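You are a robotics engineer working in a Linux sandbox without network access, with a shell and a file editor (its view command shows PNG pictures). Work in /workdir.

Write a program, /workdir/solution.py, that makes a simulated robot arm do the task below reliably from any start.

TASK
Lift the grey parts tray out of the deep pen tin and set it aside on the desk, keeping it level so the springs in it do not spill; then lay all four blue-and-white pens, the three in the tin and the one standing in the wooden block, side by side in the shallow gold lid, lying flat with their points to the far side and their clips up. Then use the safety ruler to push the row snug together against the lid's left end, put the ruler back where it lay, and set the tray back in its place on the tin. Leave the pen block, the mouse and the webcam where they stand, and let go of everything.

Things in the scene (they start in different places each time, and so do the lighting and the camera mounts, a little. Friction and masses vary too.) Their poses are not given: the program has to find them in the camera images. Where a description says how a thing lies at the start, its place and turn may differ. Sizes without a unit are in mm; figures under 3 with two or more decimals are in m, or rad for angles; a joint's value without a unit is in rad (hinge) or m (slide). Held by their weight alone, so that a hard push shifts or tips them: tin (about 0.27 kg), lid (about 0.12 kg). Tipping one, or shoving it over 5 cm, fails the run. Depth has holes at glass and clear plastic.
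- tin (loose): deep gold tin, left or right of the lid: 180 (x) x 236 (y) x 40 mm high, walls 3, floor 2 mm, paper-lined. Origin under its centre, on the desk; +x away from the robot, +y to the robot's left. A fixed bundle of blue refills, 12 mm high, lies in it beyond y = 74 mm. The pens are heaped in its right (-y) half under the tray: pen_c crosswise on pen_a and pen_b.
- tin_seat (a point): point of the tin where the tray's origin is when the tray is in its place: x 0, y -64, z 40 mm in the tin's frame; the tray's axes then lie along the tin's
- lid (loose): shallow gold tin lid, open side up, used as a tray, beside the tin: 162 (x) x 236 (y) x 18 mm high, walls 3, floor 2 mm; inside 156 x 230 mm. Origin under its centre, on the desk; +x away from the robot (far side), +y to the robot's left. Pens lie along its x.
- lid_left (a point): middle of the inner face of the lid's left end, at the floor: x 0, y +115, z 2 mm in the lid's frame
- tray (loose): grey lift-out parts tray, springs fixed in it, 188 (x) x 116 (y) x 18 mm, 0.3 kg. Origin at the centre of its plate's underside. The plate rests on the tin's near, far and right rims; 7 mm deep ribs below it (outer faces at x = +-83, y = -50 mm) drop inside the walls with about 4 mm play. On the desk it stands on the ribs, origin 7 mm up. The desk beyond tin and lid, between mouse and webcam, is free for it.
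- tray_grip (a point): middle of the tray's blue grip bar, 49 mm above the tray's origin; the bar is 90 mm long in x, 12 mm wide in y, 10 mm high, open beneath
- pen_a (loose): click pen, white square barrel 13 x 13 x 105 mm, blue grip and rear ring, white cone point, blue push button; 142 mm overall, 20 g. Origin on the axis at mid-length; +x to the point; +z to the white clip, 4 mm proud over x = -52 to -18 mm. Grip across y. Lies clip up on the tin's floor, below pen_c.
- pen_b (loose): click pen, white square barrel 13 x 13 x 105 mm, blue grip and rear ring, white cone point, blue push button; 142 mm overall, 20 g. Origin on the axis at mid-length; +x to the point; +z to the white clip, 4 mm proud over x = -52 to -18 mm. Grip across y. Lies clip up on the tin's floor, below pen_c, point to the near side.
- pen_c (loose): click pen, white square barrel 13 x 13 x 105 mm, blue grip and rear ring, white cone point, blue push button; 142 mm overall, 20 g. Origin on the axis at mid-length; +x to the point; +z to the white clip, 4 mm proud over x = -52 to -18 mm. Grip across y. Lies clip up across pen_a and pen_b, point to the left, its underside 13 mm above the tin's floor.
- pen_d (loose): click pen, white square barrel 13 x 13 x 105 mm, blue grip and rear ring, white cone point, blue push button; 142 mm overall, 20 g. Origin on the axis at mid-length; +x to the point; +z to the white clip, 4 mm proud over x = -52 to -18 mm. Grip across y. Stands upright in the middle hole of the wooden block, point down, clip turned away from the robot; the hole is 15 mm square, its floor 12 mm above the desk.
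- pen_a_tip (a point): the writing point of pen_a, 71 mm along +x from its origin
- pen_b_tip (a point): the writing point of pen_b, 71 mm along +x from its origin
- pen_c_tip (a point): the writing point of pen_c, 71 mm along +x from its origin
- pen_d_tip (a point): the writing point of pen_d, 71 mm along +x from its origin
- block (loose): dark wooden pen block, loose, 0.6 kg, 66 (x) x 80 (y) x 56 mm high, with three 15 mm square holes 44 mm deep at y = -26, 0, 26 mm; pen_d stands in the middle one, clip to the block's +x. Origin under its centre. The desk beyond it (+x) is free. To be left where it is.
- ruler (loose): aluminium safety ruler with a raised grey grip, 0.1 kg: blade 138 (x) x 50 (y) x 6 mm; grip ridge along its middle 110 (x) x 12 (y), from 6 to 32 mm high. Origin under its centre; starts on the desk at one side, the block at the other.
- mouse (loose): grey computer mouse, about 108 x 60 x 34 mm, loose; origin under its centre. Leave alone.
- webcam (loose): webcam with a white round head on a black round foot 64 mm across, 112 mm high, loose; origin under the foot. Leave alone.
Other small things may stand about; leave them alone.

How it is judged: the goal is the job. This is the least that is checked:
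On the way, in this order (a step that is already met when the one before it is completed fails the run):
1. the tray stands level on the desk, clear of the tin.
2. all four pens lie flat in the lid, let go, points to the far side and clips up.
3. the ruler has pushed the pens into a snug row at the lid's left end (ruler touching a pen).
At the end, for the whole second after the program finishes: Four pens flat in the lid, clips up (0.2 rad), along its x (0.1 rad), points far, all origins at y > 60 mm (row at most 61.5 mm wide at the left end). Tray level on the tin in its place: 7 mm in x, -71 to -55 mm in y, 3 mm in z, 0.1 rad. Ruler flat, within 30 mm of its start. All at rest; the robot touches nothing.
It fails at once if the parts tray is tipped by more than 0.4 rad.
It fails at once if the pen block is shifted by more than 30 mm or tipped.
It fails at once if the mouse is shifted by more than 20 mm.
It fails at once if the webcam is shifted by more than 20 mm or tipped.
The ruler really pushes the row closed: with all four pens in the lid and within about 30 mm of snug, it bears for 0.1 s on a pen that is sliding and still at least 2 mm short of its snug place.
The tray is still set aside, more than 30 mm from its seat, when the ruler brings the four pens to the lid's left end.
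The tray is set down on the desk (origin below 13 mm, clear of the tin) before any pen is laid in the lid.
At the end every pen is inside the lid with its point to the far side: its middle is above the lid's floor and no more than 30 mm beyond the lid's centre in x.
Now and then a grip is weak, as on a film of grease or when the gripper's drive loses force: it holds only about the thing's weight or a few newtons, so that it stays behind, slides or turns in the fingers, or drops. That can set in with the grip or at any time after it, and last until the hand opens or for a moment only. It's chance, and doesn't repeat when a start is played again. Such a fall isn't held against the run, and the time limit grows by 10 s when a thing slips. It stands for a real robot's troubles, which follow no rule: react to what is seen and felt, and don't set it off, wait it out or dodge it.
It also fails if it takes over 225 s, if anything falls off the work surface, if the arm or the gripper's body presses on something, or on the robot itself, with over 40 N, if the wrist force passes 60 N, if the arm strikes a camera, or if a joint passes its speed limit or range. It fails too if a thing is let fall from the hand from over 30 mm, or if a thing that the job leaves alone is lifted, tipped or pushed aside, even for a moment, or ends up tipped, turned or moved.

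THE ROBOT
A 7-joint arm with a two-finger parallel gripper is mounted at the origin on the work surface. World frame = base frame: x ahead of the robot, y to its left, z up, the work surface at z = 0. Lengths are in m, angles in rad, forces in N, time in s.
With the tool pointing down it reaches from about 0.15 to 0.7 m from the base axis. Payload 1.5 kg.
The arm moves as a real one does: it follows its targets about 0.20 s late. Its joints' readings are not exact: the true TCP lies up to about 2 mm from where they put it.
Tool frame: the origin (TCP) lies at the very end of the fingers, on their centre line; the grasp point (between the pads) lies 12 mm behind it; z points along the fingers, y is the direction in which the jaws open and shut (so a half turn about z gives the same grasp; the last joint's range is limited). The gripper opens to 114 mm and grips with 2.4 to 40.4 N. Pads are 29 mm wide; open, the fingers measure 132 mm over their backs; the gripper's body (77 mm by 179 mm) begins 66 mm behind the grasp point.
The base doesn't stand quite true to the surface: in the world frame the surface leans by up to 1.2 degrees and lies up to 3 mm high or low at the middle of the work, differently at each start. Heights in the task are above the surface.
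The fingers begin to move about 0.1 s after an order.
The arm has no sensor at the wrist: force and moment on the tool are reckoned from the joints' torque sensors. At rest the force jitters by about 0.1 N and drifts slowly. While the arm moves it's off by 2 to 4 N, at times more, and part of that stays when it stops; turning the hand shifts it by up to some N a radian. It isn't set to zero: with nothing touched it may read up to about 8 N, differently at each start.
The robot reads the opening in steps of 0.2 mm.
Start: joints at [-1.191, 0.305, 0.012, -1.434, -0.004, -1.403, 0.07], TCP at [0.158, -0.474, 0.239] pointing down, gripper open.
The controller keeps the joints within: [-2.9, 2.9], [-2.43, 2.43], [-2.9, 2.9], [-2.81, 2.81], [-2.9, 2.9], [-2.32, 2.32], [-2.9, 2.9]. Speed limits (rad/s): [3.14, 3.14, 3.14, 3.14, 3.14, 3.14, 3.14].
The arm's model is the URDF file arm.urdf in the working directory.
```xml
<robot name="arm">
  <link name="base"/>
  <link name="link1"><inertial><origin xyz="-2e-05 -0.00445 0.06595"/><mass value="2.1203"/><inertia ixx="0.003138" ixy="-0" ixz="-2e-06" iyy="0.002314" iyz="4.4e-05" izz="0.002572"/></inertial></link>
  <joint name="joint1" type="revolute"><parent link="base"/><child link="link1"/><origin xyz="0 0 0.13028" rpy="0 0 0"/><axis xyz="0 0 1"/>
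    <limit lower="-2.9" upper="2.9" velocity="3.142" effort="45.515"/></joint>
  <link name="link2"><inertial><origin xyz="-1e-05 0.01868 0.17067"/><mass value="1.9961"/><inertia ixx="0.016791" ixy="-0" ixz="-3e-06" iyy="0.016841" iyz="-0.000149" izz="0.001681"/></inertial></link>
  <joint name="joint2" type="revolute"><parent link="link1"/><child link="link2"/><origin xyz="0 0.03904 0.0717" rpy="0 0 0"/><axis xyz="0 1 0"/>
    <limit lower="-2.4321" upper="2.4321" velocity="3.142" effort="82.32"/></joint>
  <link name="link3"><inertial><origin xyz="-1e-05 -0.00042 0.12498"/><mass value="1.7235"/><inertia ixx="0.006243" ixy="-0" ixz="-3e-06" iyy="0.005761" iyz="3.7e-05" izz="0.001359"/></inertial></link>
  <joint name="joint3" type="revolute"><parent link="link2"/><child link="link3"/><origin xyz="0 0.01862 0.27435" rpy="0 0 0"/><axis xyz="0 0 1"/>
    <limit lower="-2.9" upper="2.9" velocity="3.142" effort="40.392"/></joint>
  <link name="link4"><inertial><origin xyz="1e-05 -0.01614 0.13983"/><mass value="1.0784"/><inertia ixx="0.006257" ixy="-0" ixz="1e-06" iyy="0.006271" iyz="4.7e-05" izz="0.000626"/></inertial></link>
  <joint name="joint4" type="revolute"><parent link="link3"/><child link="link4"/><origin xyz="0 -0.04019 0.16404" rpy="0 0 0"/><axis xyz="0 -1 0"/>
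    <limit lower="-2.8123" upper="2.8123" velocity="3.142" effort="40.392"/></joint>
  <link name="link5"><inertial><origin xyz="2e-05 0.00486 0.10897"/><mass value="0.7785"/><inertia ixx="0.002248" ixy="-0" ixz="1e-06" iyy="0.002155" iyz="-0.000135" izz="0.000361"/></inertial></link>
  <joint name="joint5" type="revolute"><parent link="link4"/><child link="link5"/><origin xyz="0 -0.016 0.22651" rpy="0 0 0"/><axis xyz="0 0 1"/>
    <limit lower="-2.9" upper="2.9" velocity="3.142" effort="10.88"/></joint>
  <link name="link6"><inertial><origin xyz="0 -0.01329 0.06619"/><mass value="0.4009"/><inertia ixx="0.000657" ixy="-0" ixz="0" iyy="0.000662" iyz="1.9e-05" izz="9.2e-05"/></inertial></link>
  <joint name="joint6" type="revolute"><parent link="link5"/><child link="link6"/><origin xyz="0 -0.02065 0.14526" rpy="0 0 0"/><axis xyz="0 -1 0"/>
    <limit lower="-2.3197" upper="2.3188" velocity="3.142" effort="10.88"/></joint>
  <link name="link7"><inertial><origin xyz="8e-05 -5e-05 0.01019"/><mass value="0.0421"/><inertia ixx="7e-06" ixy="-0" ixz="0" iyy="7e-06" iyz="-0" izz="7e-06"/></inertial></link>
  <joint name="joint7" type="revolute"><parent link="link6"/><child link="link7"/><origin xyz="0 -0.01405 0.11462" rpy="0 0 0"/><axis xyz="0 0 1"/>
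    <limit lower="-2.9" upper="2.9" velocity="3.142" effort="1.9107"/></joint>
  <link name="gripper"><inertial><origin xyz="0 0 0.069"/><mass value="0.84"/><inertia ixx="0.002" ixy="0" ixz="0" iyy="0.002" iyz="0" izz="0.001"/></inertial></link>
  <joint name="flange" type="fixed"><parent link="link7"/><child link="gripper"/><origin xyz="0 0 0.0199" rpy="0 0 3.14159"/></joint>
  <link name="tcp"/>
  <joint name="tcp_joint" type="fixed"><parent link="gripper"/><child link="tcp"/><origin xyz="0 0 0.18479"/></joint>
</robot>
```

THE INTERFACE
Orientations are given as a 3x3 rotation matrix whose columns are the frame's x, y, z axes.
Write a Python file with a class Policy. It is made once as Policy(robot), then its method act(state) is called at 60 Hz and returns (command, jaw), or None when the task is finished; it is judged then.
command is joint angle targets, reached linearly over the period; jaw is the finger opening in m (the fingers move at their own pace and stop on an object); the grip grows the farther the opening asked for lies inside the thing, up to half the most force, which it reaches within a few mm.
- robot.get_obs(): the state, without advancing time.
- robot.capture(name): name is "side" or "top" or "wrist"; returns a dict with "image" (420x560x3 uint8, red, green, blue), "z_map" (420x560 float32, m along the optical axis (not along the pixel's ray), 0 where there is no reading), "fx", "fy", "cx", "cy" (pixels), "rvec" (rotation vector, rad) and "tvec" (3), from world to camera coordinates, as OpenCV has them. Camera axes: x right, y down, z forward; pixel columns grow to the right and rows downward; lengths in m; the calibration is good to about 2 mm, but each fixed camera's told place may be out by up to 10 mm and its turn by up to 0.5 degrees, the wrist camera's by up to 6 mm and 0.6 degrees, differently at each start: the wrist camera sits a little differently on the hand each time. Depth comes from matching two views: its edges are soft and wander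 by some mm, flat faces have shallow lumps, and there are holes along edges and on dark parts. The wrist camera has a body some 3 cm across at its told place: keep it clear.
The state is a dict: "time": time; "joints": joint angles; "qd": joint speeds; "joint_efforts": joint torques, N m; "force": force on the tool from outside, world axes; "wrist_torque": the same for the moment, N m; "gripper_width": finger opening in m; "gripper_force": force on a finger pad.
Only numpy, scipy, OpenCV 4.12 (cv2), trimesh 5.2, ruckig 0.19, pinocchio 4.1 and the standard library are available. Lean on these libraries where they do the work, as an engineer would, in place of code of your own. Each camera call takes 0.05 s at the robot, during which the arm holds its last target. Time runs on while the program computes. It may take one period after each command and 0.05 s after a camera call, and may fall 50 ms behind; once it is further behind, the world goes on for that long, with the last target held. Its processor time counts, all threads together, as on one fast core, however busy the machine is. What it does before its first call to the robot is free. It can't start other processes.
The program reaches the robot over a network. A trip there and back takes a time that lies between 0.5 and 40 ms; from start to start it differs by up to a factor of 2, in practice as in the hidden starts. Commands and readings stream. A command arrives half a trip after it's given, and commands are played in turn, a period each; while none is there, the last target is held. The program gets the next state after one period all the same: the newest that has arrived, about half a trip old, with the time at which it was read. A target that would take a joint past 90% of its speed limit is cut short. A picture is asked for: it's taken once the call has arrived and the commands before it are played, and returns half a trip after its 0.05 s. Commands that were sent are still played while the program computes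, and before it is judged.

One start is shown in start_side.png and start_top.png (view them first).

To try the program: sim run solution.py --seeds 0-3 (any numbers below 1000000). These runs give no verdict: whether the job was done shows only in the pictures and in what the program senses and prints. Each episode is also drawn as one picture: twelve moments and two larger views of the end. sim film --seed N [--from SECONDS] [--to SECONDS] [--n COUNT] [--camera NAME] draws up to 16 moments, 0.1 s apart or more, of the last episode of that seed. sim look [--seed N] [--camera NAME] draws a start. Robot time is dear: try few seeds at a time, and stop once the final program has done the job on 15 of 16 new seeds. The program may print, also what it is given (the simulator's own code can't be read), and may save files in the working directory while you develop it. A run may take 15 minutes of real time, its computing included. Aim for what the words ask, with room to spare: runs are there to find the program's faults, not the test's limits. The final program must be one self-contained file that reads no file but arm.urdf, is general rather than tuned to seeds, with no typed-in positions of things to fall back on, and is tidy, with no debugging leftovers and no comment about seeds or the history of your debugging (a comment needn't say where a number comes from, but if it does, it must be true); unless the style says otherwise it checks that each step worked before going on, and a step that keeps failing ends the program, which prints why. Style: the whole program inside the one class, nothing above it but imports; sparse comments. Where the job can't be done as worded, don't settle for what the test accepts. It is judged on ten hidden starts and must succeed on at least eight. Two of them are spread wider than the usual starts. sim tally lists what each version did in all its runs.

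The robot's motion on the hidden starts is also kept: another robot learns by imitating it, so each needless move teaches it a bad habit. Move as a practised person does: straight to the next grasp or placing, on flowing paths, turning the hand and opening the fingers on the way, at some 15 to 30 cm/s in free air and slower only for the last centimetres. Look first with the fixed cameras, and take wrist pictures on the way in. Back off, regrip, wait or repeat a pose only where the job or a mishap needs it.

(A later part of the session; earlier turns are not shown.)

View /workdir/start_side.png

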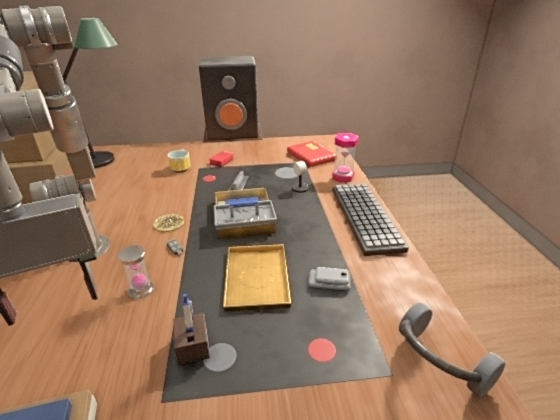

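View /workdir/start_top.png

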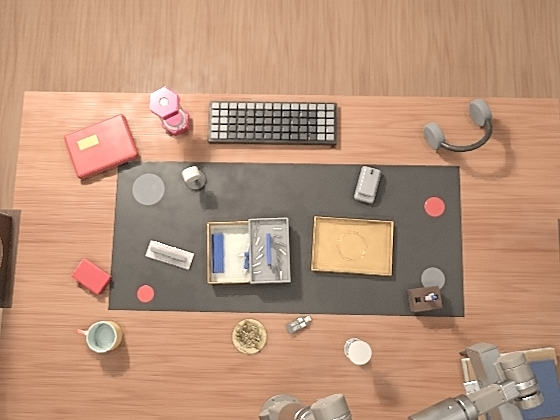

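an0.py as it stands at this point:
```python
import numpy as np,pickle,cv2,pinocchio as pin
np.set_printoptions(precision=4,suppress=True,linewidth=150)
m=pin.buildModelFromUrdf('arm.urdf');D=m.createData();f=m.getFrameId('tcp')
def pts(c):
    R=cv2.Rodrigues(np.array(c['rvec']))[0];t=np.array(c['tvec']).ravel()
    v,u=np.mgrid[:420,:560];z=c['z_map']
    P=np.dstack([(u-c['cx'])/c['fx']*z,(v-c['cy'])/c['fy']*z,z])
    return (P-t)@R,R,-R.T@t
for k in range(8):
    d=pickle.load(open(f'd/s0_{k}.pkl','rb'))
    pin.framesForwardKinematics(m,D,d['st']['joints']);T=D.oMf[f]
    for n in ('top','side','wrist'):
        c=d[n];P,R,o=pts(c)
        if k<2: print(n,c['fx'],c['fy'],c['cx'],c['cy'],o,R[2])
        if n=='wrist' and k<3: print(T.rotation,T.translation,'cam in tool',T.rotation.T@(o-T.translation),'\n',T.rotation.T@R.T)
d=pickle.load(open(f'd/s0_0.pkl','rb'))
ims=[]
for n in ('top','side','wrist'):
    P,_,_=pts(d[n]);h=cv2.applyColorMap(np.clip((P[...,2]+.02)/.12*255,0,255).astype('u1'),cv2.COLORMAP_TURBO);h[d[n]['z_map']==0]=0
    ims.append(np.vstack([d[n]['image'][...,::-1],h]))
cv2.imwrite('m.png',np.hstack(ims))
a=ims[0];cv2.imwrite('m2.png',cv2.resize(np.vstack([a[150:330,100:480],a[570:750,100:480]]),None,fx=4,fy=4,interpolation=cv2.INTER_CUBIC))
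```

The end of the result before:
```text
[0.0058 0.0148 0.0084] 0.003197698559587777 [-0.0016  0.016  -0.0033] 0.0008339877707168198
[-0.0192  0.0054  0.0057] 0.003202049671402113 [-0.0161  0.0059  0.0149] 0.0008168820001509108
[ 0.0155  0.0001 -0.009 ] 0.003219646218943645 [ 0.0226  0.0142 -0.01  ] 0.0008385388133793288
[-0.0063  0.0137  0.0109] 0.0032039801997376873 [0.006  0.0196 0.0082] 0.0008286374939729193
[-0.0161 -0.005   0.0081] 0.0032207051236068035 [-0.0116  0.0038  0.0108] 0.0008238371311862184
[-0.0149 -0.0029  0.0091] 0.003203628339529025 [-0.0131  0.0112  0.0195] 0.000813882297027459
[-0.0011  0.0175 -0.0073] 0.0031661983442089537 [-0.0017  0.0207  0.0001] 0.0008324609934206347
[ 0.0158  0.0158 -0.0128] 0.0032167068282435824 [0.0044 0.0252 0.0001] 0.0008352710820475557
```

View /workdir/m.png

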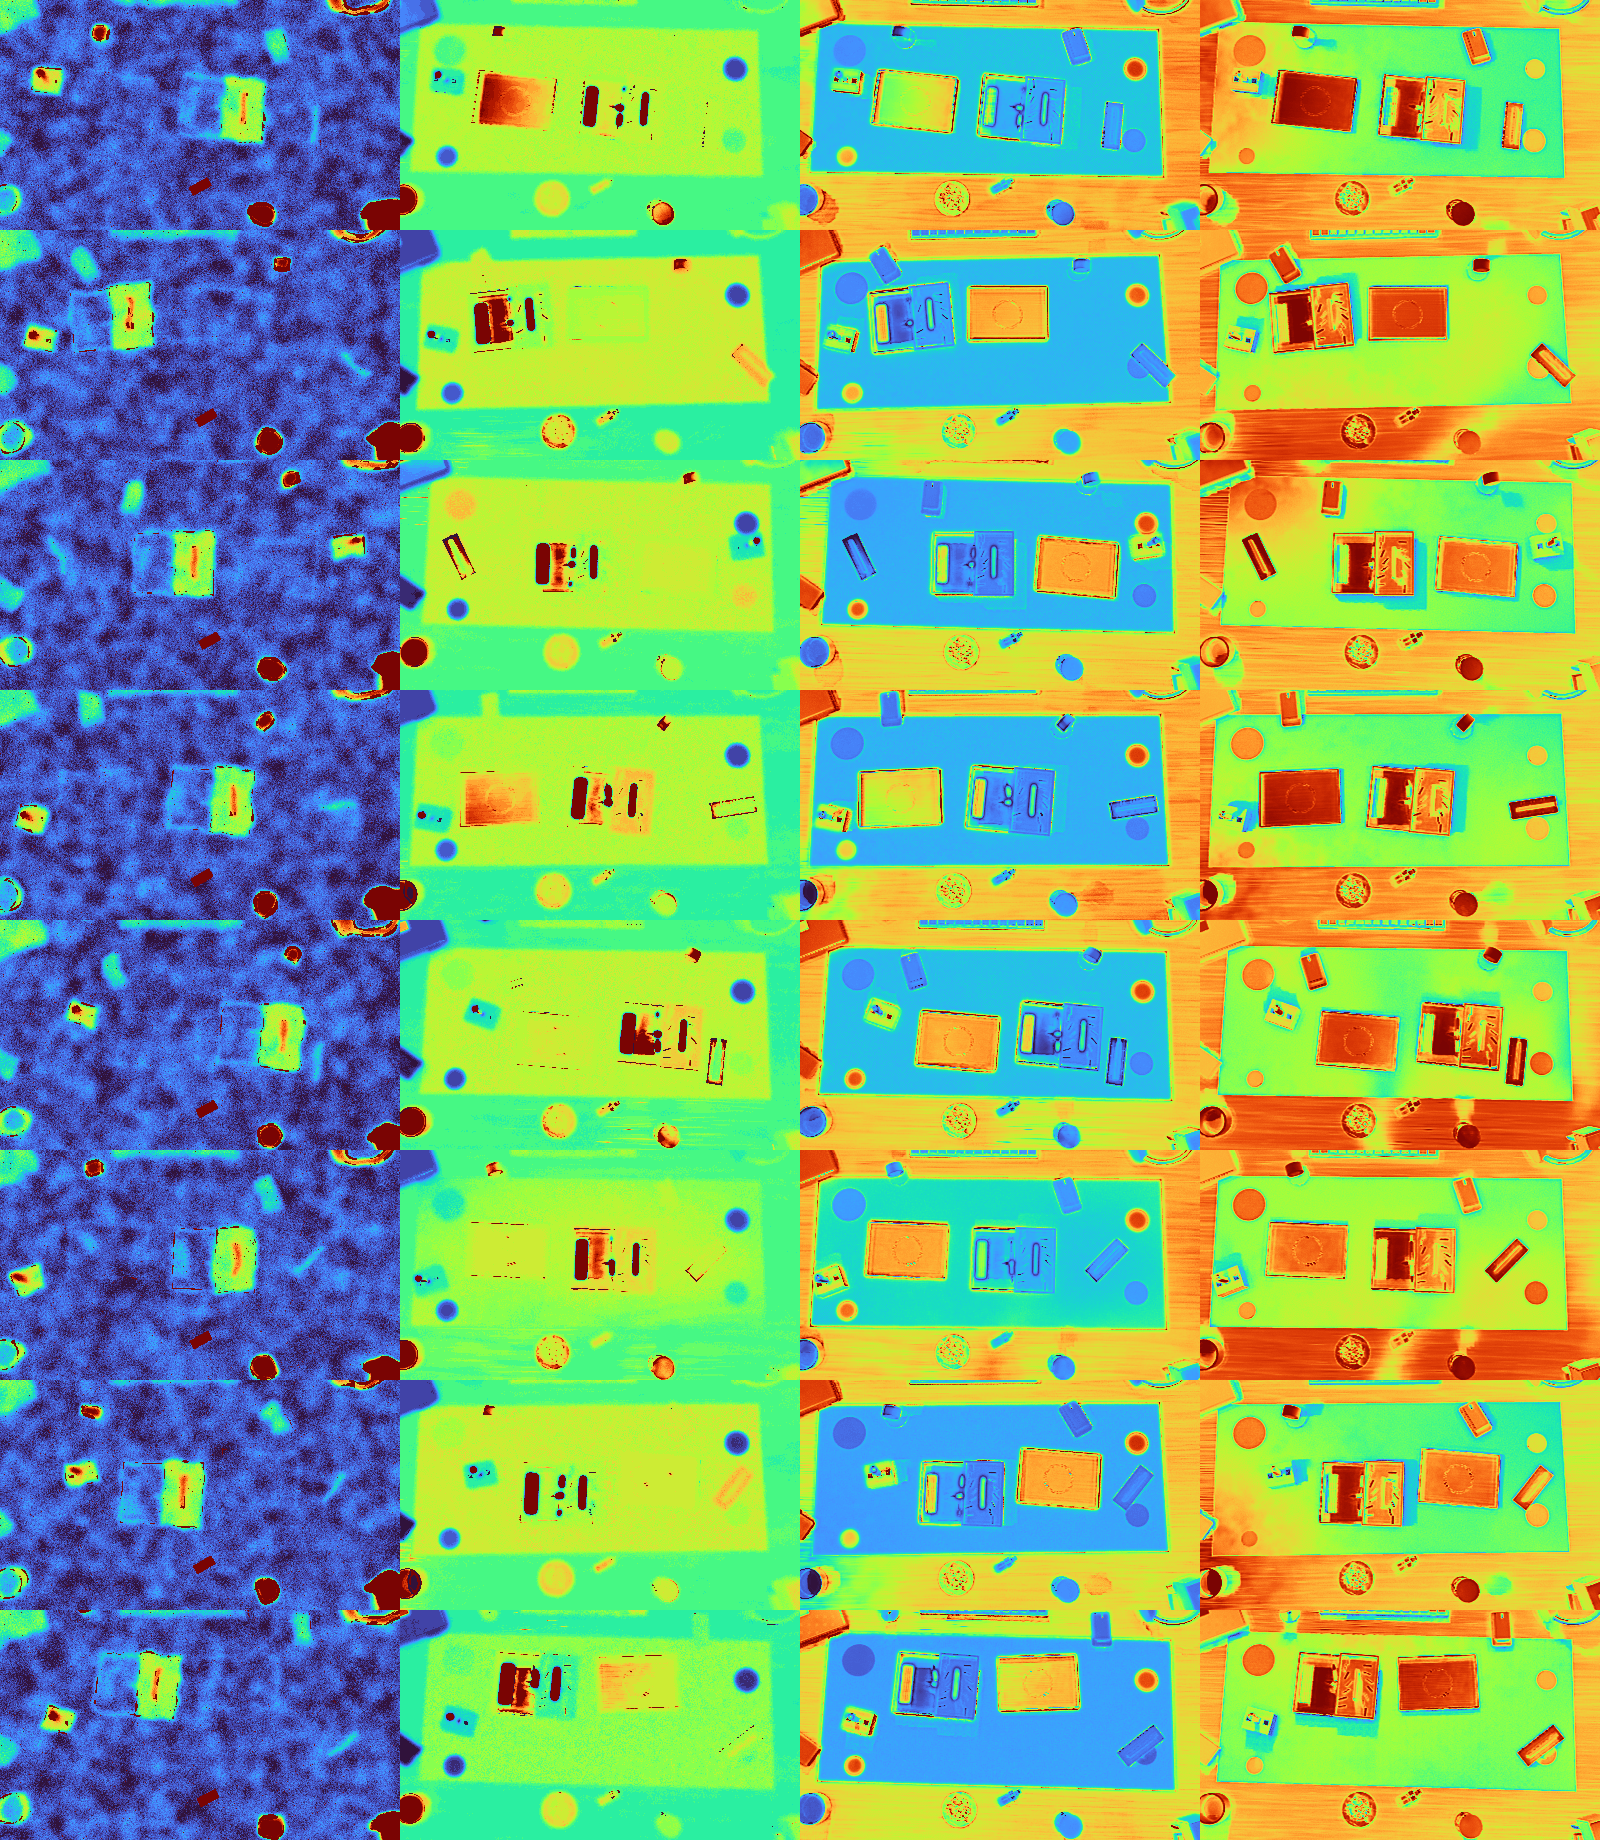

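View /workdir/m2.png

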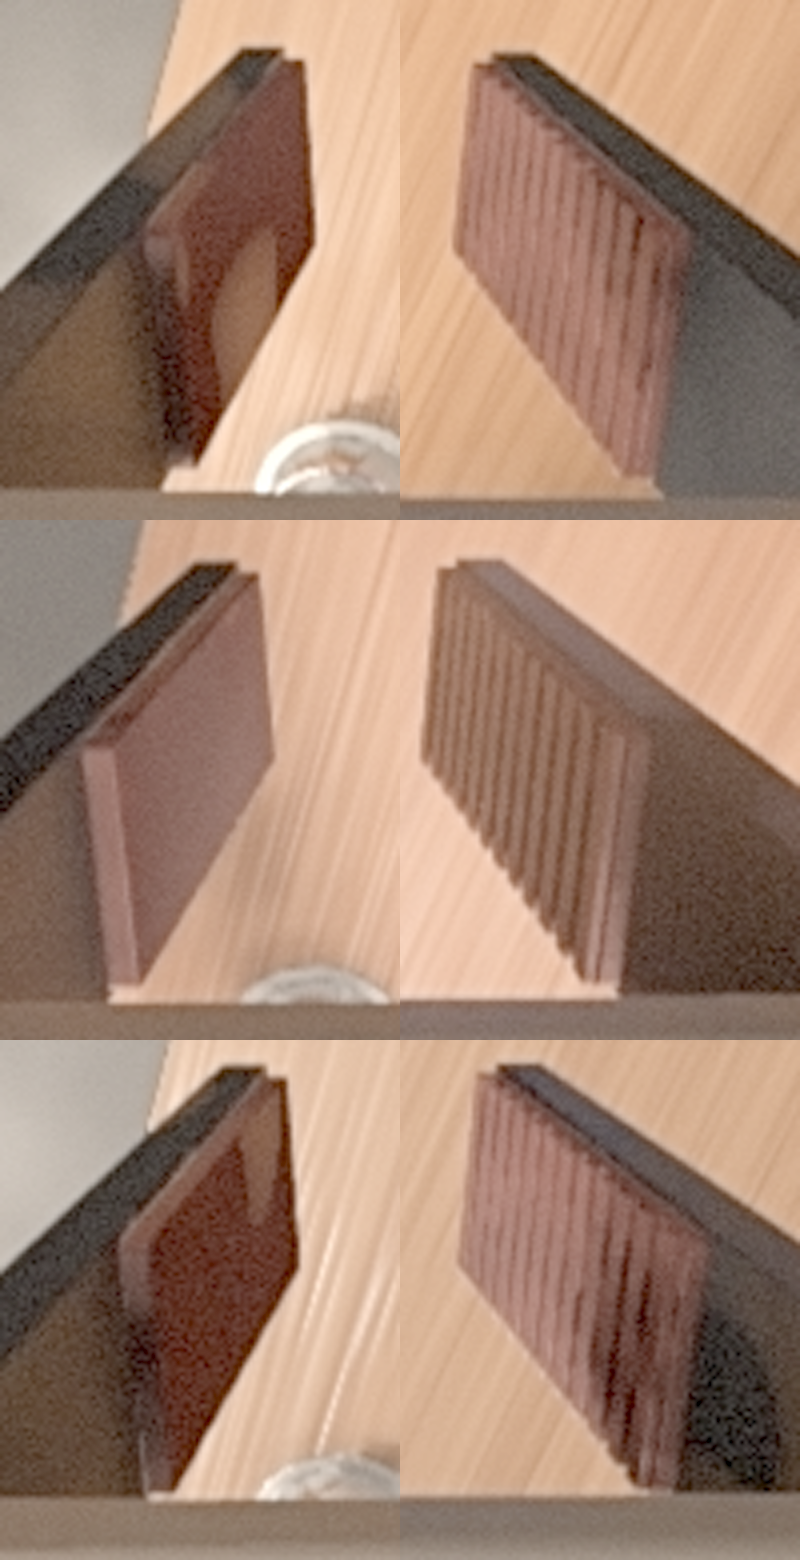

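```bash
cd /workdir; cat > an3.py <<'E'
exec(open('an0.py').read().split('for k in')[0])
from scipy.optimize import least_squares
from scipy.spatial.transform import Rotation as Ro
data=[]
def segs(w,g):
    # g: pad half width, pad tip z, finger half width, finger thickness
    S=[]
    for s in (1,-1):
        y=s*w/2
        S.append(([-.012,y,g[1]],[.011,y,g[1]],[0,-s,0]))
        S.append(([-g[0],y,-.002],[-g[0],y,-.022],[-1,0,0]))
        S.append(([g[2],y+s*.004,0],[g[2],y+s*.0075,0],[1,0,0]))
        S.append(([g[2],y+s*g[3],-.003],[g[2],y+s*g[3],-.012],[0,s,0]))
    S.append(([g[4],-.04,-.078],[g[4],.04,-.078],[1,0,0]))
    t=np.linspace(0,1,12)[:,None]
    return np.vstack([np.array(a)*(1-t)+np.array(b)*t for a,b,n in S]),np.vstack([np.tile(np.subtract(b,a),(12,1)) for a,b,n in S]),np.vstack([np.tile(n,(12,1)) for a,b,n in S])
def proj(c,Rc,oc,x,P):
    Q=(P-oc-x[:3])@(Ro.from_rotvec(x[3:]).as_matrix()@Rc)
    return Q[:,:2]/Q[:,2:]*[c['fx'],c['fy']]+[c['cx'],c['cy']]
g=np.array([.0145,0,.0155,.009,.0385])
X=[];OBS=[]
for k in range(8):
    d=pickle.load(open(f'd/s0_{k}.pkl','rb'));c=d['wrist']
    pin.framesForwardKinematics(m,D,d['st']['joints']);T=D.oMf[f]
    P,R,o=pts(c);Rc=T.rotation.T@R.T;oc=T.rotation.T@(o-T.translation)
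    Pt=(P-T.translation)@T.rotation
    Y=cv2.GaussianBlur(cv2.cvtColor(c['image'],cv2.COLOR_RGB2GRAY).astype('f4'),(0,0),.7)
    x=np.zeros(6);w=d['st']['gripper_width']
    for reach in (18,8,3,3):
        P,Tn,N=segs(w,g);pr=lambda P,x=x:proj(c,Rc,oc,x,P)
        u=pr(P);t=pr(P+.01*Tn)-u;n=t[:,::-1]*[1,-1];n/=np.linalg.norm(n,axis=1)[:,None];n*=np.sign(((pr(P+.001*N)-u)*n).sum(1))[:,None]
        s=np.arange(-reach,reach+.01,.25)
        from scipy.ndimage import map_coordinates as mc
        S=lambda s:mc(Y,[u[:,1:]+n[:,1:]*s,u[:,:1]+n[:,:1]*s],order=3)
        G=S(s+.5)-S(s-.5);tg=u+n*s[G.argmax(1)][:,None]
        x=least_squares(lambda x:np.r_[((proj(c,Rc,oc,x,P)-tg)*n).sum(1)[:96],x[:3]/.004,x[3:]/.002],x,loss='soft_l1',f_scale=1,x_scale=.001).x
        if reach<10:
            s=np.arange(-25,25,.25);G=S(s+.5)-S(s-.5);tg[96:]=(u+n*s[G.argmax(1)][:,None])[96:]
    r=((proj(c,Rc,oc,x,P)-tg)*n).sum(1)
    print(x*1000,np.median(r.reshape(-1,12),1).round(1))
    X.append(x);OBS.append((c,Rc,oc,w,tg,n))
    b=Pt[385:410,200:380].reshape(-1,3);print('   body',np.median(b,0)+x[:3])
def res(p):
    g=np.r_[.0145,p[48:]];r=[]
    for k,(c,Rc,oc,w,tg,n) in enumerate(OBS):
        x=p[6*k:6*k+6];r+=[((proj(c,Rc,oc,x,segs(w,g)[0])-tg)*n).sum(1),x[:3]/.004,x[3:]/.006]
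    return np.concatenate(r)
s=least_squares(res,np.r_[np.ravel(X),g[1:]],loss='cauchy',f_scale=.5,x_scale=.001)
print(s.x[:48].reshape(8,6)*1000,s.x[48:]*1000);print(np.median(s.fun.reshape(8,-1)[:,:108].reshape(8,9,12),2).round(2))
E
python3 an3.py
```

```text
[ 6.9451 -1.3734  0.4505  0.8644  0.6356 -4.6312] [ 0.   2.9  0.1  1.3  0.   2.5 -0.2  1.   2.5]
   body [ 0.0225 -0.0092 -0.108 ]
[ 5.0661  3.8652  2.1298 -0.5471  0.7096  1.255 ] [-0.   3.  -0.   0.7 -0.   2.7  0.1  1.  -4.9]
   body [ 0.0232 -0.004  -0.1092]
[ 2.4222 -0.0947  3.7956 -0.2288  0.6555  0.7237] [ 0.   3.  -0.   1.   0.   2.5 -0.   1.2  2.2]
   body [ 0.0229 -0.0082 -0.11  ]
[ 5.9172 -1.1331  2.9824 -0.5929  0.6905  5.025 ] [-0.   3.  -0.2  1.  -0.   2.6  0.1  1.2 -9. ]
   body [ 0.0231 -0.0094 -0.1073]
[ 1.4523 -0.082  -3.0682 -0.5832  0.5331  5.0668] [ 0.   3.  -0.2  1.   0.   2.6  0.1  1.2 -4.4]
   body [ 0.0234 -0.008  -0.1185]
[ 3.0383 -1.808   5.6249 -0.3139  0.6955  2.0641] [ 0.   3.  -0.1  1.2 -0.   2.6  0.1  0.9 -0.7]
   body [ 0.0233 -0.0098 -0.1078]
[-1.7483 -1.6782 -0.9368  0.7467  0.386  -4.133 ] [ 0.   3.   0.   1.3 -0.   2.8 -0.2  1.   8.3]
   body [ 0.0228 -0.01   -0.1192]
[ 2.8406  1.5645  2.909  -0.6315  0.6479  2.6745] [-0.   3.  -0.1  1.   0.2  2.7  0.   1.4  2.9]
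   body [ 0.0231 -0.0066 -0.1107]
[[  3.44    -1.0435  -0.6266   2.8507   7.1527  -5.3778]
 [  2.6397   4.0027   1.6906  -0.1962   0.1812   1.9526]
 [ -0.4339   0.0955   3.0362   0.5369   3.1628   1.1087]
 [  2.8808  -0.5857   2.145    1.5821   4.3749   6.5558]
 [ -0.3405   0.491   -3.3344   1.5977  -3.6571   6.617 ]
 [  0.2943  -1.4232   4.9117   1.2893   2.5575   2.802 ]
 [ -1.8962  -1.1184  -0.5687   3.8667 -14.2434  -4.5949]
 [  0.7311   1.9727   2.5126   0.9184  -1.6081   3.9737]] [-0.6088 12.8579  8.3943 37.3432]
[[ 0.06 -0.04 -0.07  0.07 -0.04  0.07 -0.01  0.03  9.65]
 [-0.08 -0.02  0.09 -0.24 -0.17  0.07  0.1  -0.09  0.3 ]
 [ 0.08 -0.13  0.04 -0.09 -0.06  0.03  0.02  0.14  8.54]
 [ 0.02 -0.13 -0.11 -0.01 -0.15  0.03  0.07  0.08 -2.49]
 [ 0.05 -0.04 -0.08  0.04 -0.14  0.15  0.06  0.12 -0.48]
 [ 0.07 -0.13 -0.02  0.09 -0.14 -0.01  0.1  -0.2   5.48]
 [ 0.07  0.07 -0.1   0.08 -0.09  0.19 -0.    0.11  9.12]
 [-0.02 -0.03  0.05 -0.07  0.07  0.17 -0.06  0.27  7.68]]
```

```bash
cd /workdir; cat > core.py <<'E'
import cv2
import numpy as np
import pinocchio as pin
import ruckig
from scipy.optimize import least_squares
from scipy.spatial.transform import Rotation


class Policy:
    DT = 1 / 60
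    CELL = 0.004
    DOWN = np.diag([1.0, -1.0, -1.0])

    def __init__(self, robot):
        cv2.setNumThreads(1)
        self.robot = robot
        self.model = pin.buildModelFromUrdf("arm.urdf")
        self.data = self.model.createData()
        self.tcp = self.model.getFrameId("tcp")
        self.strokes = []
        self.jaw = 0.114
        self.job = self.run()

    def act(self, state):
        self.state = state
        try:
            next(self.job)
        except StopIteration:
            return None
        pose = self.goal.copy()
        for s in self.strokes:
            s["t"] += self.DT
            done = s["timing"].at_time(min(s["t"], s["T"]))[0][0]
            pose += s["path"](done) - s["path"](1.0)
        self.strokes = [s for s in self.strokes if s["t"] < s["T"]]
        self.q = self.ik(pose, self.q, 3)[0]
        return self.q.copy(), self.jaw

    def fk(self, q):
        pin.framesForwardKinematics(self.model, self.data, np.asarray(q, float))
        return self.data.oMf[self.tcp].copy()

    def turn(self, pose):
        return pin.exp3(np.r_[pose[5:7], 0]) @ pin.rpy.rpyToMatrix(0, pose[4], pose[3]) @ self.DOWN

    def ik(self, pose, q, steps):
        q, R, free = q.copy(), self.turn(pose), [0, 1, 3, 4, 5, 6]
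        q[2] = pose[7]
        for _ in range(steps):
            T = self.fk(q)
            err = np.r_[pose[:3] - T.translation, pin.log3(R @ T.rotation.T)]
            J = pin.computeFrameJacobian(self.model, self.data, q, self.tcp, pin.LOCAL_WORLD_ALIGNED)[:, free]
            q[free] += np.clip(np.linalg.solve(J.T @ J + 1e-5 * np.eye(6), J.T @ err), -0.4, 0.4)
        return q, np.linalg.norm(err)

    def go(self, goal, speed=0.28):
        d = goal - self.goal
        span = max(np.linalg.norm(d[:3]), 0.15 * abs(d[3]), .25*abs(d[4]), .3*abs(d[7]),1e-4)
        inp, timing = ruckig.InputParameter(1), ruckig.Trajectory(1)
        inp.target_position = [1.0]
        inp.max_velocity, inp.max_acceleration, inp.max_jerk = [speed / span], [0.9 / span], [6 / span]
        ruckig.Ruckig(1).calculate(inp, timing)
        self.strokes.append(dict(t=0, T=timing.duration, timing=timing, path=lambda s: s * d))
        self.goal = goal.copy()

    def wait(self, t):
        for _ in range(int(t / self.DT)):
            yield

    def until(self, left=0):
        while self.strokes and max(s["T"] - s["t"] for s in self.strokes) > left:
            yield

    def look(self, name):
        c = self.robot.capture(name)
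        R = cv2.Rodrigues(np.asarray(c["rvec"], float))[0].T
        return dict(rgb=c["image"], z=c["z_map"], R=R, o=-R @ np.ravel(c["tvec"]),
                    f=np.array([c["fx"], c["fy"]]), c=np.array([c["cx"], c["cy"]]))

    def project(self, view, P):
        Q = (P - view["o"]) @ view["R"]
        return Q[..., :2] / Q[..., 2:] * view["f"] + view["c"]

    def rays(self, view, uv):
        n = (uv - view["c"]) / view["f"]
        return n @ view["R"][:, :2].T + view["R"][:, 2]

    def cloud(self, view, step):
        v, u = np.mgrid[0:420:step, 0:560:step]
        z = view["z"][::step, ::step]
        return view["o"] + self.rays(view, np.dstack([u, v])) * np.where(z > 0, z, np.nan)[..., None]

    def survey(self):
        view = self.look("top")
        P = self.cloud(view, 1)
        p = P[::3, ::3].reshape(-1, 3)
        p = p[(p[:, 0] > 0.15) & (np.hypot(p[:, 0], p[:, 1]) < 0.85) & (abs(p[:, 2]) < 0.06)]
        A, keep = np.c_[p[:, :2], np.ones(len(p))], slice(None)
        for band in (0.02, 0.01, 0.006, 0.006):
            plane = np.linalg.lstsq(A[keep], p[keep, 2], rcond=None)[0]
            keep = abs(A @ plane - p[:, 2]) < band
        self.plane = plane
        xy = np.dstack(np.meshgrid(np.arange(0.2, 0.95, self.CELL), np.arange(-0.68, 0.68, self.CELL), indexing="ij"))
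        uv = self.project(view, np.dstack([xy, xy @ plane[:2] + plane[2]])).astype("f4")
        H = (P[..., 2] - P[..., :2] @ plane[:2] - plane[2]).astype("f4")
        seen = np.isfinite(H).astype("f4")
        H = cv2.blur(np.nan_to_num(H), (3, 3)) / np.maximum(cv2.blur(seen, (3, 3)), 0.01)
        H = cv2.remap(H, uv, None, cv2.INTER_LINEAR)
        rgb = cv2.remap(view["rgb"], uv, None, cv2.INTER_LINEAR)
        r, g, b = cv2.split(rgb.astype("f4") + 1)
        blue = np.clip((b - r) / (b + r) * 8, 0, 1)
        raised = np.clip(H / 0.045, 0, 1)
        reach = np.hypot(xy[..., 0], xy[..., 1]) < 0.8

        def find(terms, yaws, height, where):
            best = (-np.inf,)
            for yaw in yaws:
                score = sum(cv2.filter2D(f, -1, self.stencil(size, yaw, ring)) for f, size, ring in terms)
                _, top, _, (j, i) = cv2.minMaxLoc(score, where.astype("u1"))
                best = max(best, (top, i, j, yaw))
            o = view["o"]
            print(round(best[0],2),end=' ')
            return np.r_[xy[best[1], best[2]] + (o[:2] - xy[best[1], best[2]]) * height / o[2], best[3]]

        square = np.arange(-0.5, 0.51, 0.1)
        self.tray = find([(raised, (0.188, 0.116), 0.015), (blue * (H > 0.05), (0.09, 0.012), 0.012)], square, 0.05, reach)
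        gold = np.clip((g - b) / (g + b) * 8 - 0.6, 0, 1) * (r < 1.45 * g) * (1 - raised)
        self.lid = find([(gold, (0.162, 0.236), 0.015)], square, 0.01, reach)
        brown = raised * (r > 1.15 * g) * (r < 1.8 * g) * (g < 150)
        self.block = find([(brown, (0.066, 0.08), 0.012)], np.arange(-0.75, 0.76, 0.125), 0.056, reach)
        bright = np.log(b) - 0.7 * np.clip(H / 0.01 - 1.8, 0, 1)
        away = reach & (np.linalg.norm(xy - self.tray[:2] - [0, 0.064], axis=2) > 0.16) & (cv2.blur(H, (9, 9)) < 0.02)
        self.ruler = find([(np.log(b), (0.138, 0.05), 0.01)], np.arange(-1.57, 1.57, 0.12), 0.006, away)
        self.dbg=(rgb,xy,gold,brown,blue)

    def stencil(self, size, yaw, ring):
        n = int((np.hypot(*size) / 2 + ring) / self.CELL) + 1
        x, y = np.mgrid[-n:n + 1, -n:n + 1] * self.CELL
        c, s = np.cos(yaw), np.sin(yaw)
        out = np.maximum(abs(c * x + s * y) - size[0] / 2, abs(c * y - s * x) - size[1] / 2)
        inner, outer = (np.clip(0.5 - (out - e) / self.CELL, 0, 1) for e in (0, ring))
        return (inner / inner.sum() - (outer - inner) / (outer - inner).sum()).astype("f4")
E
cat > an4.py <<'E'
import pickle,time,sys
exec(open('core.py').read())
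Policy.run=lambda s:None
np.set_printoptions(precision=3,suppress=True,linewidth=150)
out=[]
for k in range(8):
    d=pickle.load(open(f'd/s0_{k}.pkl','rb'))
    class R: capture=staticmethod(lambda n:d[n])
    p=Policy(R);t=time.time();p.survey();print(time.time()-t,p.tray,p.lid,p.block,p.ruler)
    rgb,xy,gold,brown,blue=p.dbg
    im=cv2.resize(rgb[...,::-1],None,fx=2,fy=2)
    for o,s in ((p.tray,(.188,.116)),(p.lid,(.162,.236)),(p.block,(.066,.08)),(p.ruler,(.138,.05))):
        b=cv2.boxPoints((tuple(o[:2]),s,np.degrees(o[2])));cv2.polylines(im,[((b-xy[0,0])/.002)[:,::-1].astype('i4')],True,(0,255,0))
    out.append(np.hstack([im,(np.dstack([blue,gold,brown])*255).astype('u1').repeat(2,0)])[::-1,::-1])
cv2.imwrite('m.png',np.vstack([np.hstack(out[i:i+2]) for i in range(0,8,2)]))
E
python3 an4.py
```

View /workdir/m.png

```text
1.26 0.44 0.51 0.82 0.4618387222290039 [ 0.506 -0.159 -0.1  ] [ 0.523  0.223 -0.1  ] [ 0.579  0.406 -0.5  ] [ 0.464 -0.371 -0.13 ]
1.25 0.49 0.57 0.59 0.4817931652069092 [ 0.569  0.198 -0.   ] [ 0.571 -0.036 -0.   ] [ 0.503  0.46  -0.25 ] [ 0.627 -0.084  1.55 ]
1.27 0.51 0.55 0.56 0.5027730464935303 [ 0.494  0.004 -0.   ] [ 0.487 -0.251 -0.1  ] [ 0.548 -0.429  0.25 ] [0.507 0.414 0.47 ]
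1.35 0.42 0.58 0.75 0.41156601905822754 [ 0.495 -0.125 -0.1  ] [ 0.515  0.262 -0.   ] [ 0.444  0.443 -0.25 ] [ 0.476 -0.427 -1.45 ]
1.27 0.52 0.51 0.64 0.42499732971191406 [ 0.476 -0.256 -0.1  ] [ 0.459  0.115 -0.   ] [ 0.529  0.321 -0.375] [ 0.404 -0.363 -0.13 ]
1.14 0.53 0.51 0.53 0.4306807518005371 [ 0.504 -0.144 -0.   ] [ 0.523  0.242 -0.   ] [0.434 0.463 0.375] [ 0.504 -0.359 -0.73 ]
1.36 0.52 0.54 0.68 0.4463846683502197 [ 0.479  0.023 -0.   ] [ 0.519 -0.199 -0.1  ] [0.541 0.316 0.25 ] [ 0.491 -0.43  -0.73 ]
1.25 0.48 0.59 0.61 0.45183873176574707 [ 0.595  0.123 -0.   ] [ 0.614 -0.123  0.1  ] [ 0.482  0.404 -0.25 ] [ 0.435 -0.431 -0.85 ]
```

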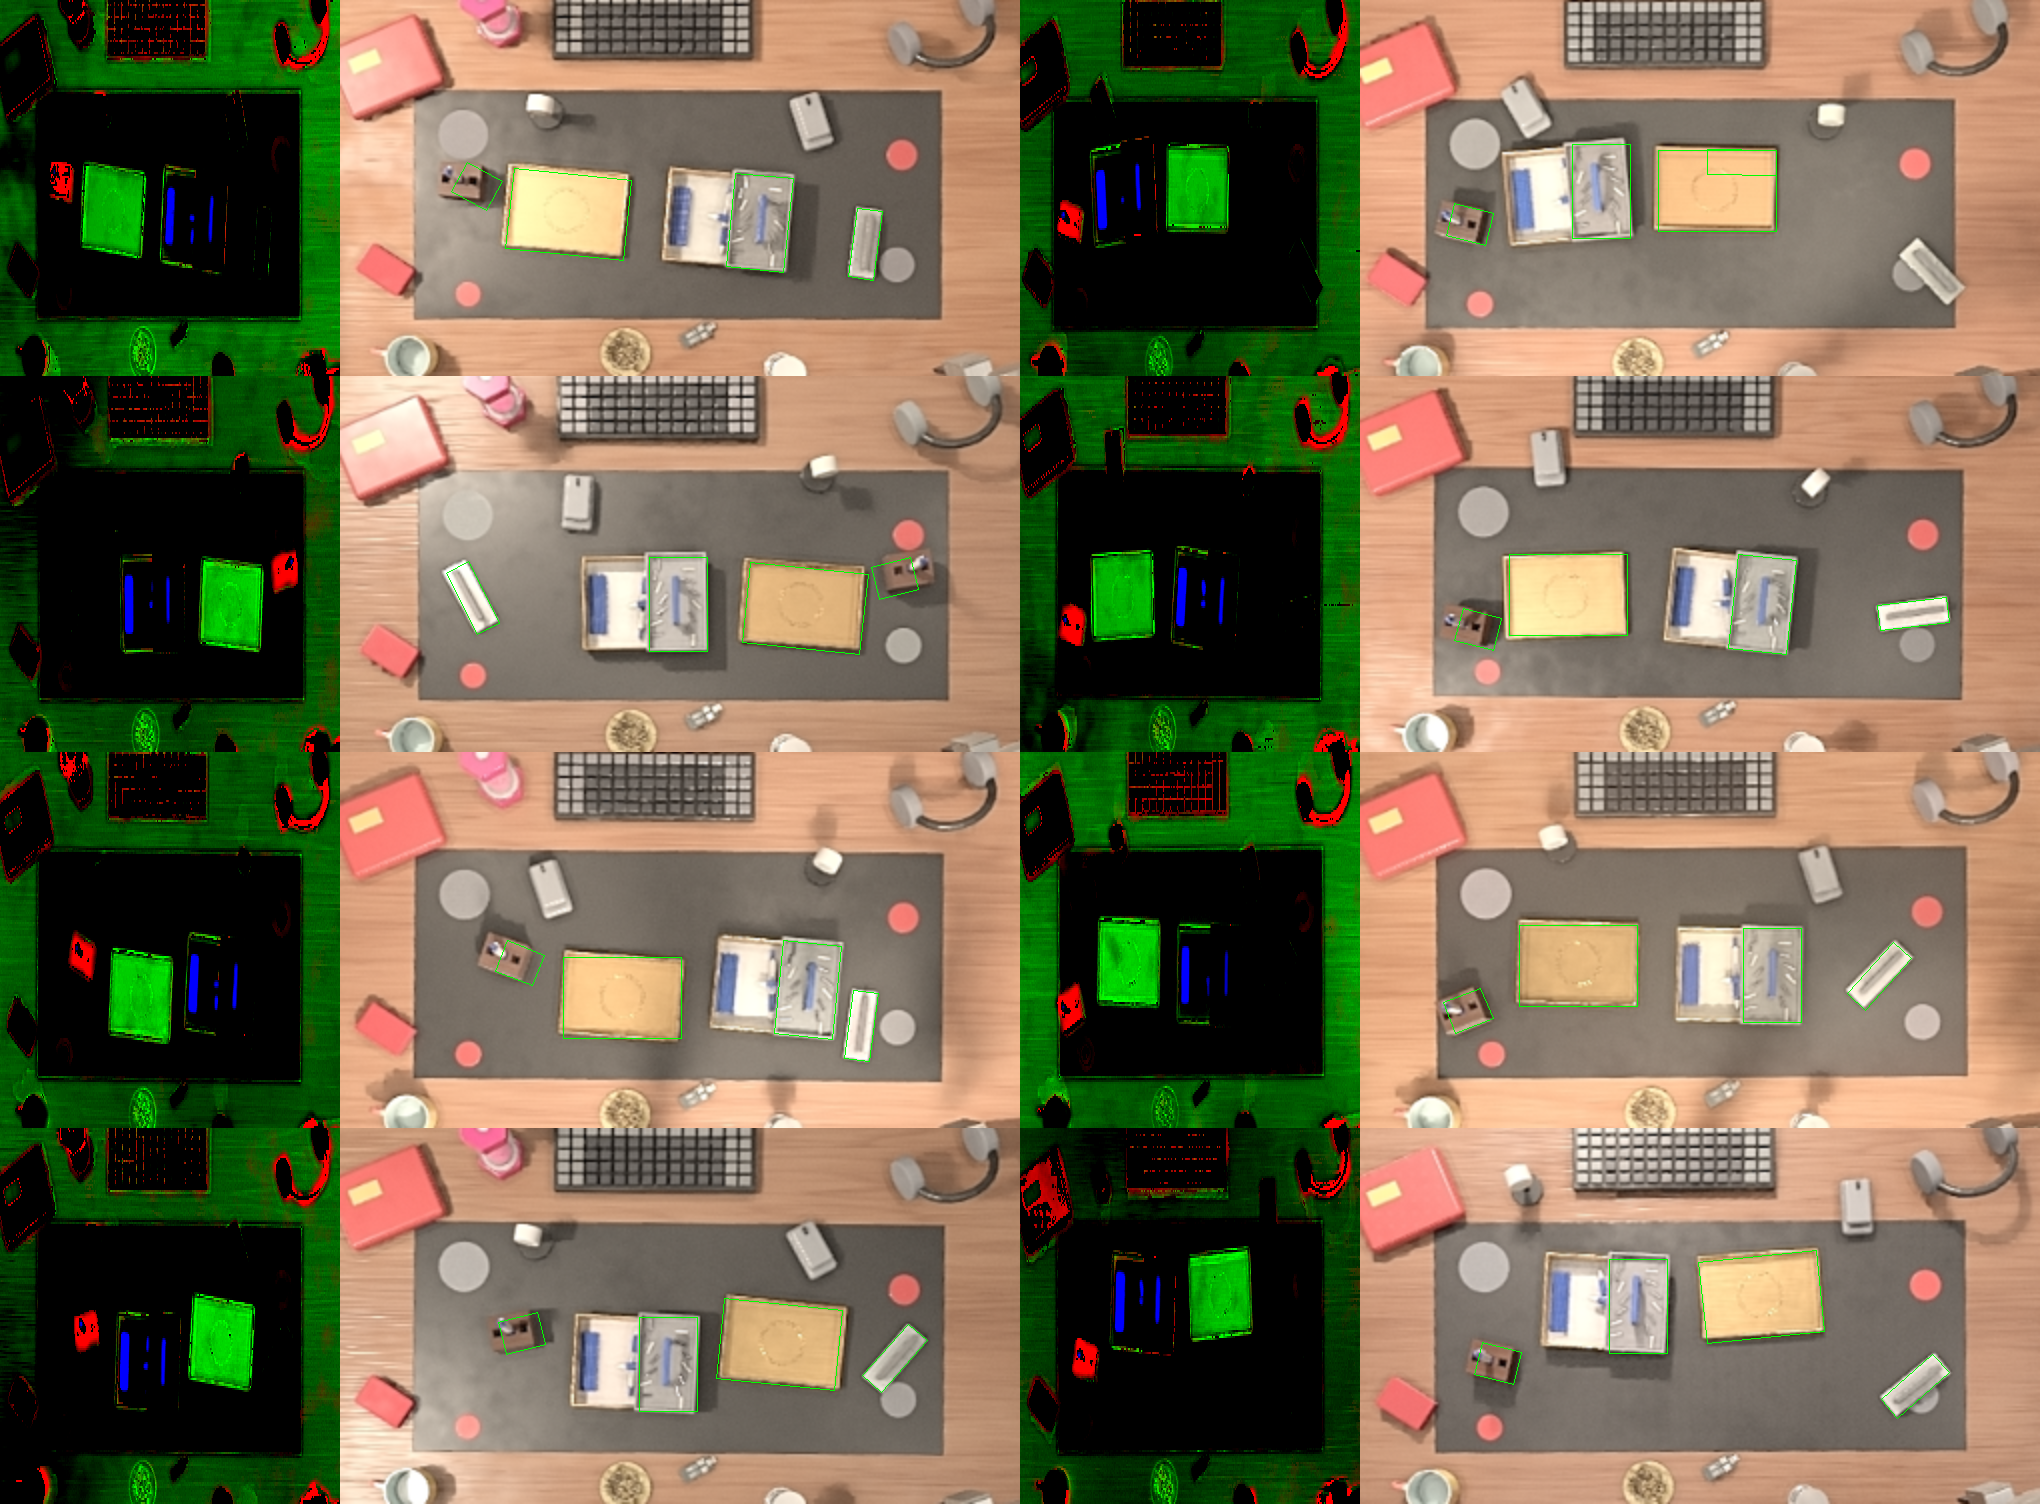

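```bash
cd /workdir; sed -i 's/        self.ruler = find(/        away \&= np.linalg.norm(xy - self.lid[:2], axis=2) > 0.14\n        self.ruler = find(/' core.py
cat core.py > probe1.py; cat >> probe1.py <<'E'

    def P(self, xy, h, yaw, pitch=0):
        return np.r_[xy[:2], self.plane[:2] @ xy[:2] + self.plane[2] + h, yaw, pitch, 0, 0, 0]
    def snap(self, tag):
        self.shots.append((tag, self.robot.capture('wrist'), self.state))
    def at(self, p, tag):
        self.go(p); yield from self.until(); yield from self.wait(.6); self.snap(tag)
    def run(self):
        import pickle
        self.shots=[];self.log=[]
        self.q = np.array(self.state["joints"]); T=self.fk(self.q)
        self.goal=np.r_[T.translation, np.arctan2(T.rotation[1,0],T.rotation[0,0]),0,0,0,self.q[2]]
        self.snap('start'); top=self.robot.capture('top')
        self.survey()
        g=self.flight()
        for _ in g:
            self.log.append((self.state,self.q.copy(),self.jaw)); yield
        pickle.dump(dict(top=top,shots=self.shots,log=self.log,plane=self.plane,o=(self.tray,self.lid,self.block,self.ruler)),open('d/p1_%d.pkl'%round(self.tray[0]*1000),'wb'))
    def flight(self):
        self.go(self.P(self.tray,.2,0)); yield from self.until(.6); self.snap('moving')
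        yield from self.at(self.P(self.tray,.2,0),'tray')
        v=self.look('wrist');P=self.cloud(v,1);im=v['rgb'].astype(int)
        H=P[...,2]-P[...,:2]@self.plane[:2]-self.plane[2]
        m=(im[...,2]>im[...,0]+25)&(H>.075)&(H<.12)
        (cx,cy),(a,b),an=cv2.minAreaRect(P[m][:,:2].astype('f4'));print(cx,cy,a,b,an,np.median(H[m]))
        yaw=np.radians((an+45)%90-45);c=np.array([cx,cy]);h=np.median(H[m])-.094
        self.jaw=.04
        yield from self.at(self.P(c,.13,yaw),'tray2')
        yield from self.at(self.P(c,.074+h,yaw),'tray3')
        self.jaw=0; yield from self.wait(.8)
        yield from self.at(self.P(c,.10+h,yaw),'tray4')
        c2=np.array([.71,0.02])
        yield from self.at(self.P(c2,.10+h,1.57),'tray5')
        yield from self.at(self.P(c2,.042+h,1.57),'tray6')
        self.jaw=.04; yield from self.wait(.6)
        yield from self.at(self.P(c2,.2,1.57),'tray7')
        yield from self.at(self.P(c+[0,.03],.14,0),'tin')
        yield from self.at(self.P(c+[0,.09],.1,0),'tin2')
        yield from self.at(self.P(c,.1,1.57),'tin3')
        self.jaw=.114
        for yaw in (1.57,0,-1.57):
            yield from self.at(self.P(self.lid-[.03*np.cos(yaw),.03*np.sin(yaw),0],.2,yaw),'lid')
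        self.jaw=.04
        yield from self.at(self.P(self.block+[0,-.08*np.sign(self.block[1]),0],.2,0),'block')
        yield from self.at(self.P(self.block,.19,0),'block2')
        yield from self.at(self.P(self.ruler,.2,0),'ruler')
        yield from self.at(self.P(self.ruler,.1,self.ruler[2]),'ruler2')
E
sim run probe1.py --seeds 2,3; ls d
```

```text
seed 2: ran (36.18 s, 0.18 s of it while the program computed)
  peaks (forces smoothed over 0.04 s; joint_speed as a share of its limit): {'wrist_N': 4.34, 'joint_speed': 0.66}
  printed:
    1.21 0.43 0.49 0.82 0.48478513956069946 -0.16238057613372803 0.010898387059569359 0.08939497172832489 85.64839935302734 0.07971812607707712
seed 3: ran (36.41 s, 0.19 s of it while the program computed)
  peaks (forces smoothed over 0.04 s; joint_speed as a share of its limit): {'wrist_N': 3.73, 'joint_speed': 0.67}
  printed:
    1.32 0.52 0.55 0.56 0.4860232472419739 0.01324876956641674 0.0933508351445198 0.012642793357372284 1.0039896965026855 0.0915671969718456
seed 2 drawn, picture: /workdir/pics/film_10_2.png
seed 3 drawn, picture: /workdir/pics/film_10_3.png
2 run
p1_494.pkl
p1_506.pkl
s0_0.pkl
s0_1.pkl
s0_2.pkl
s0_3.pkl
s0_4.pkl
s0_5.pkl
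s0_6.pkl
s0_7.pkl
```

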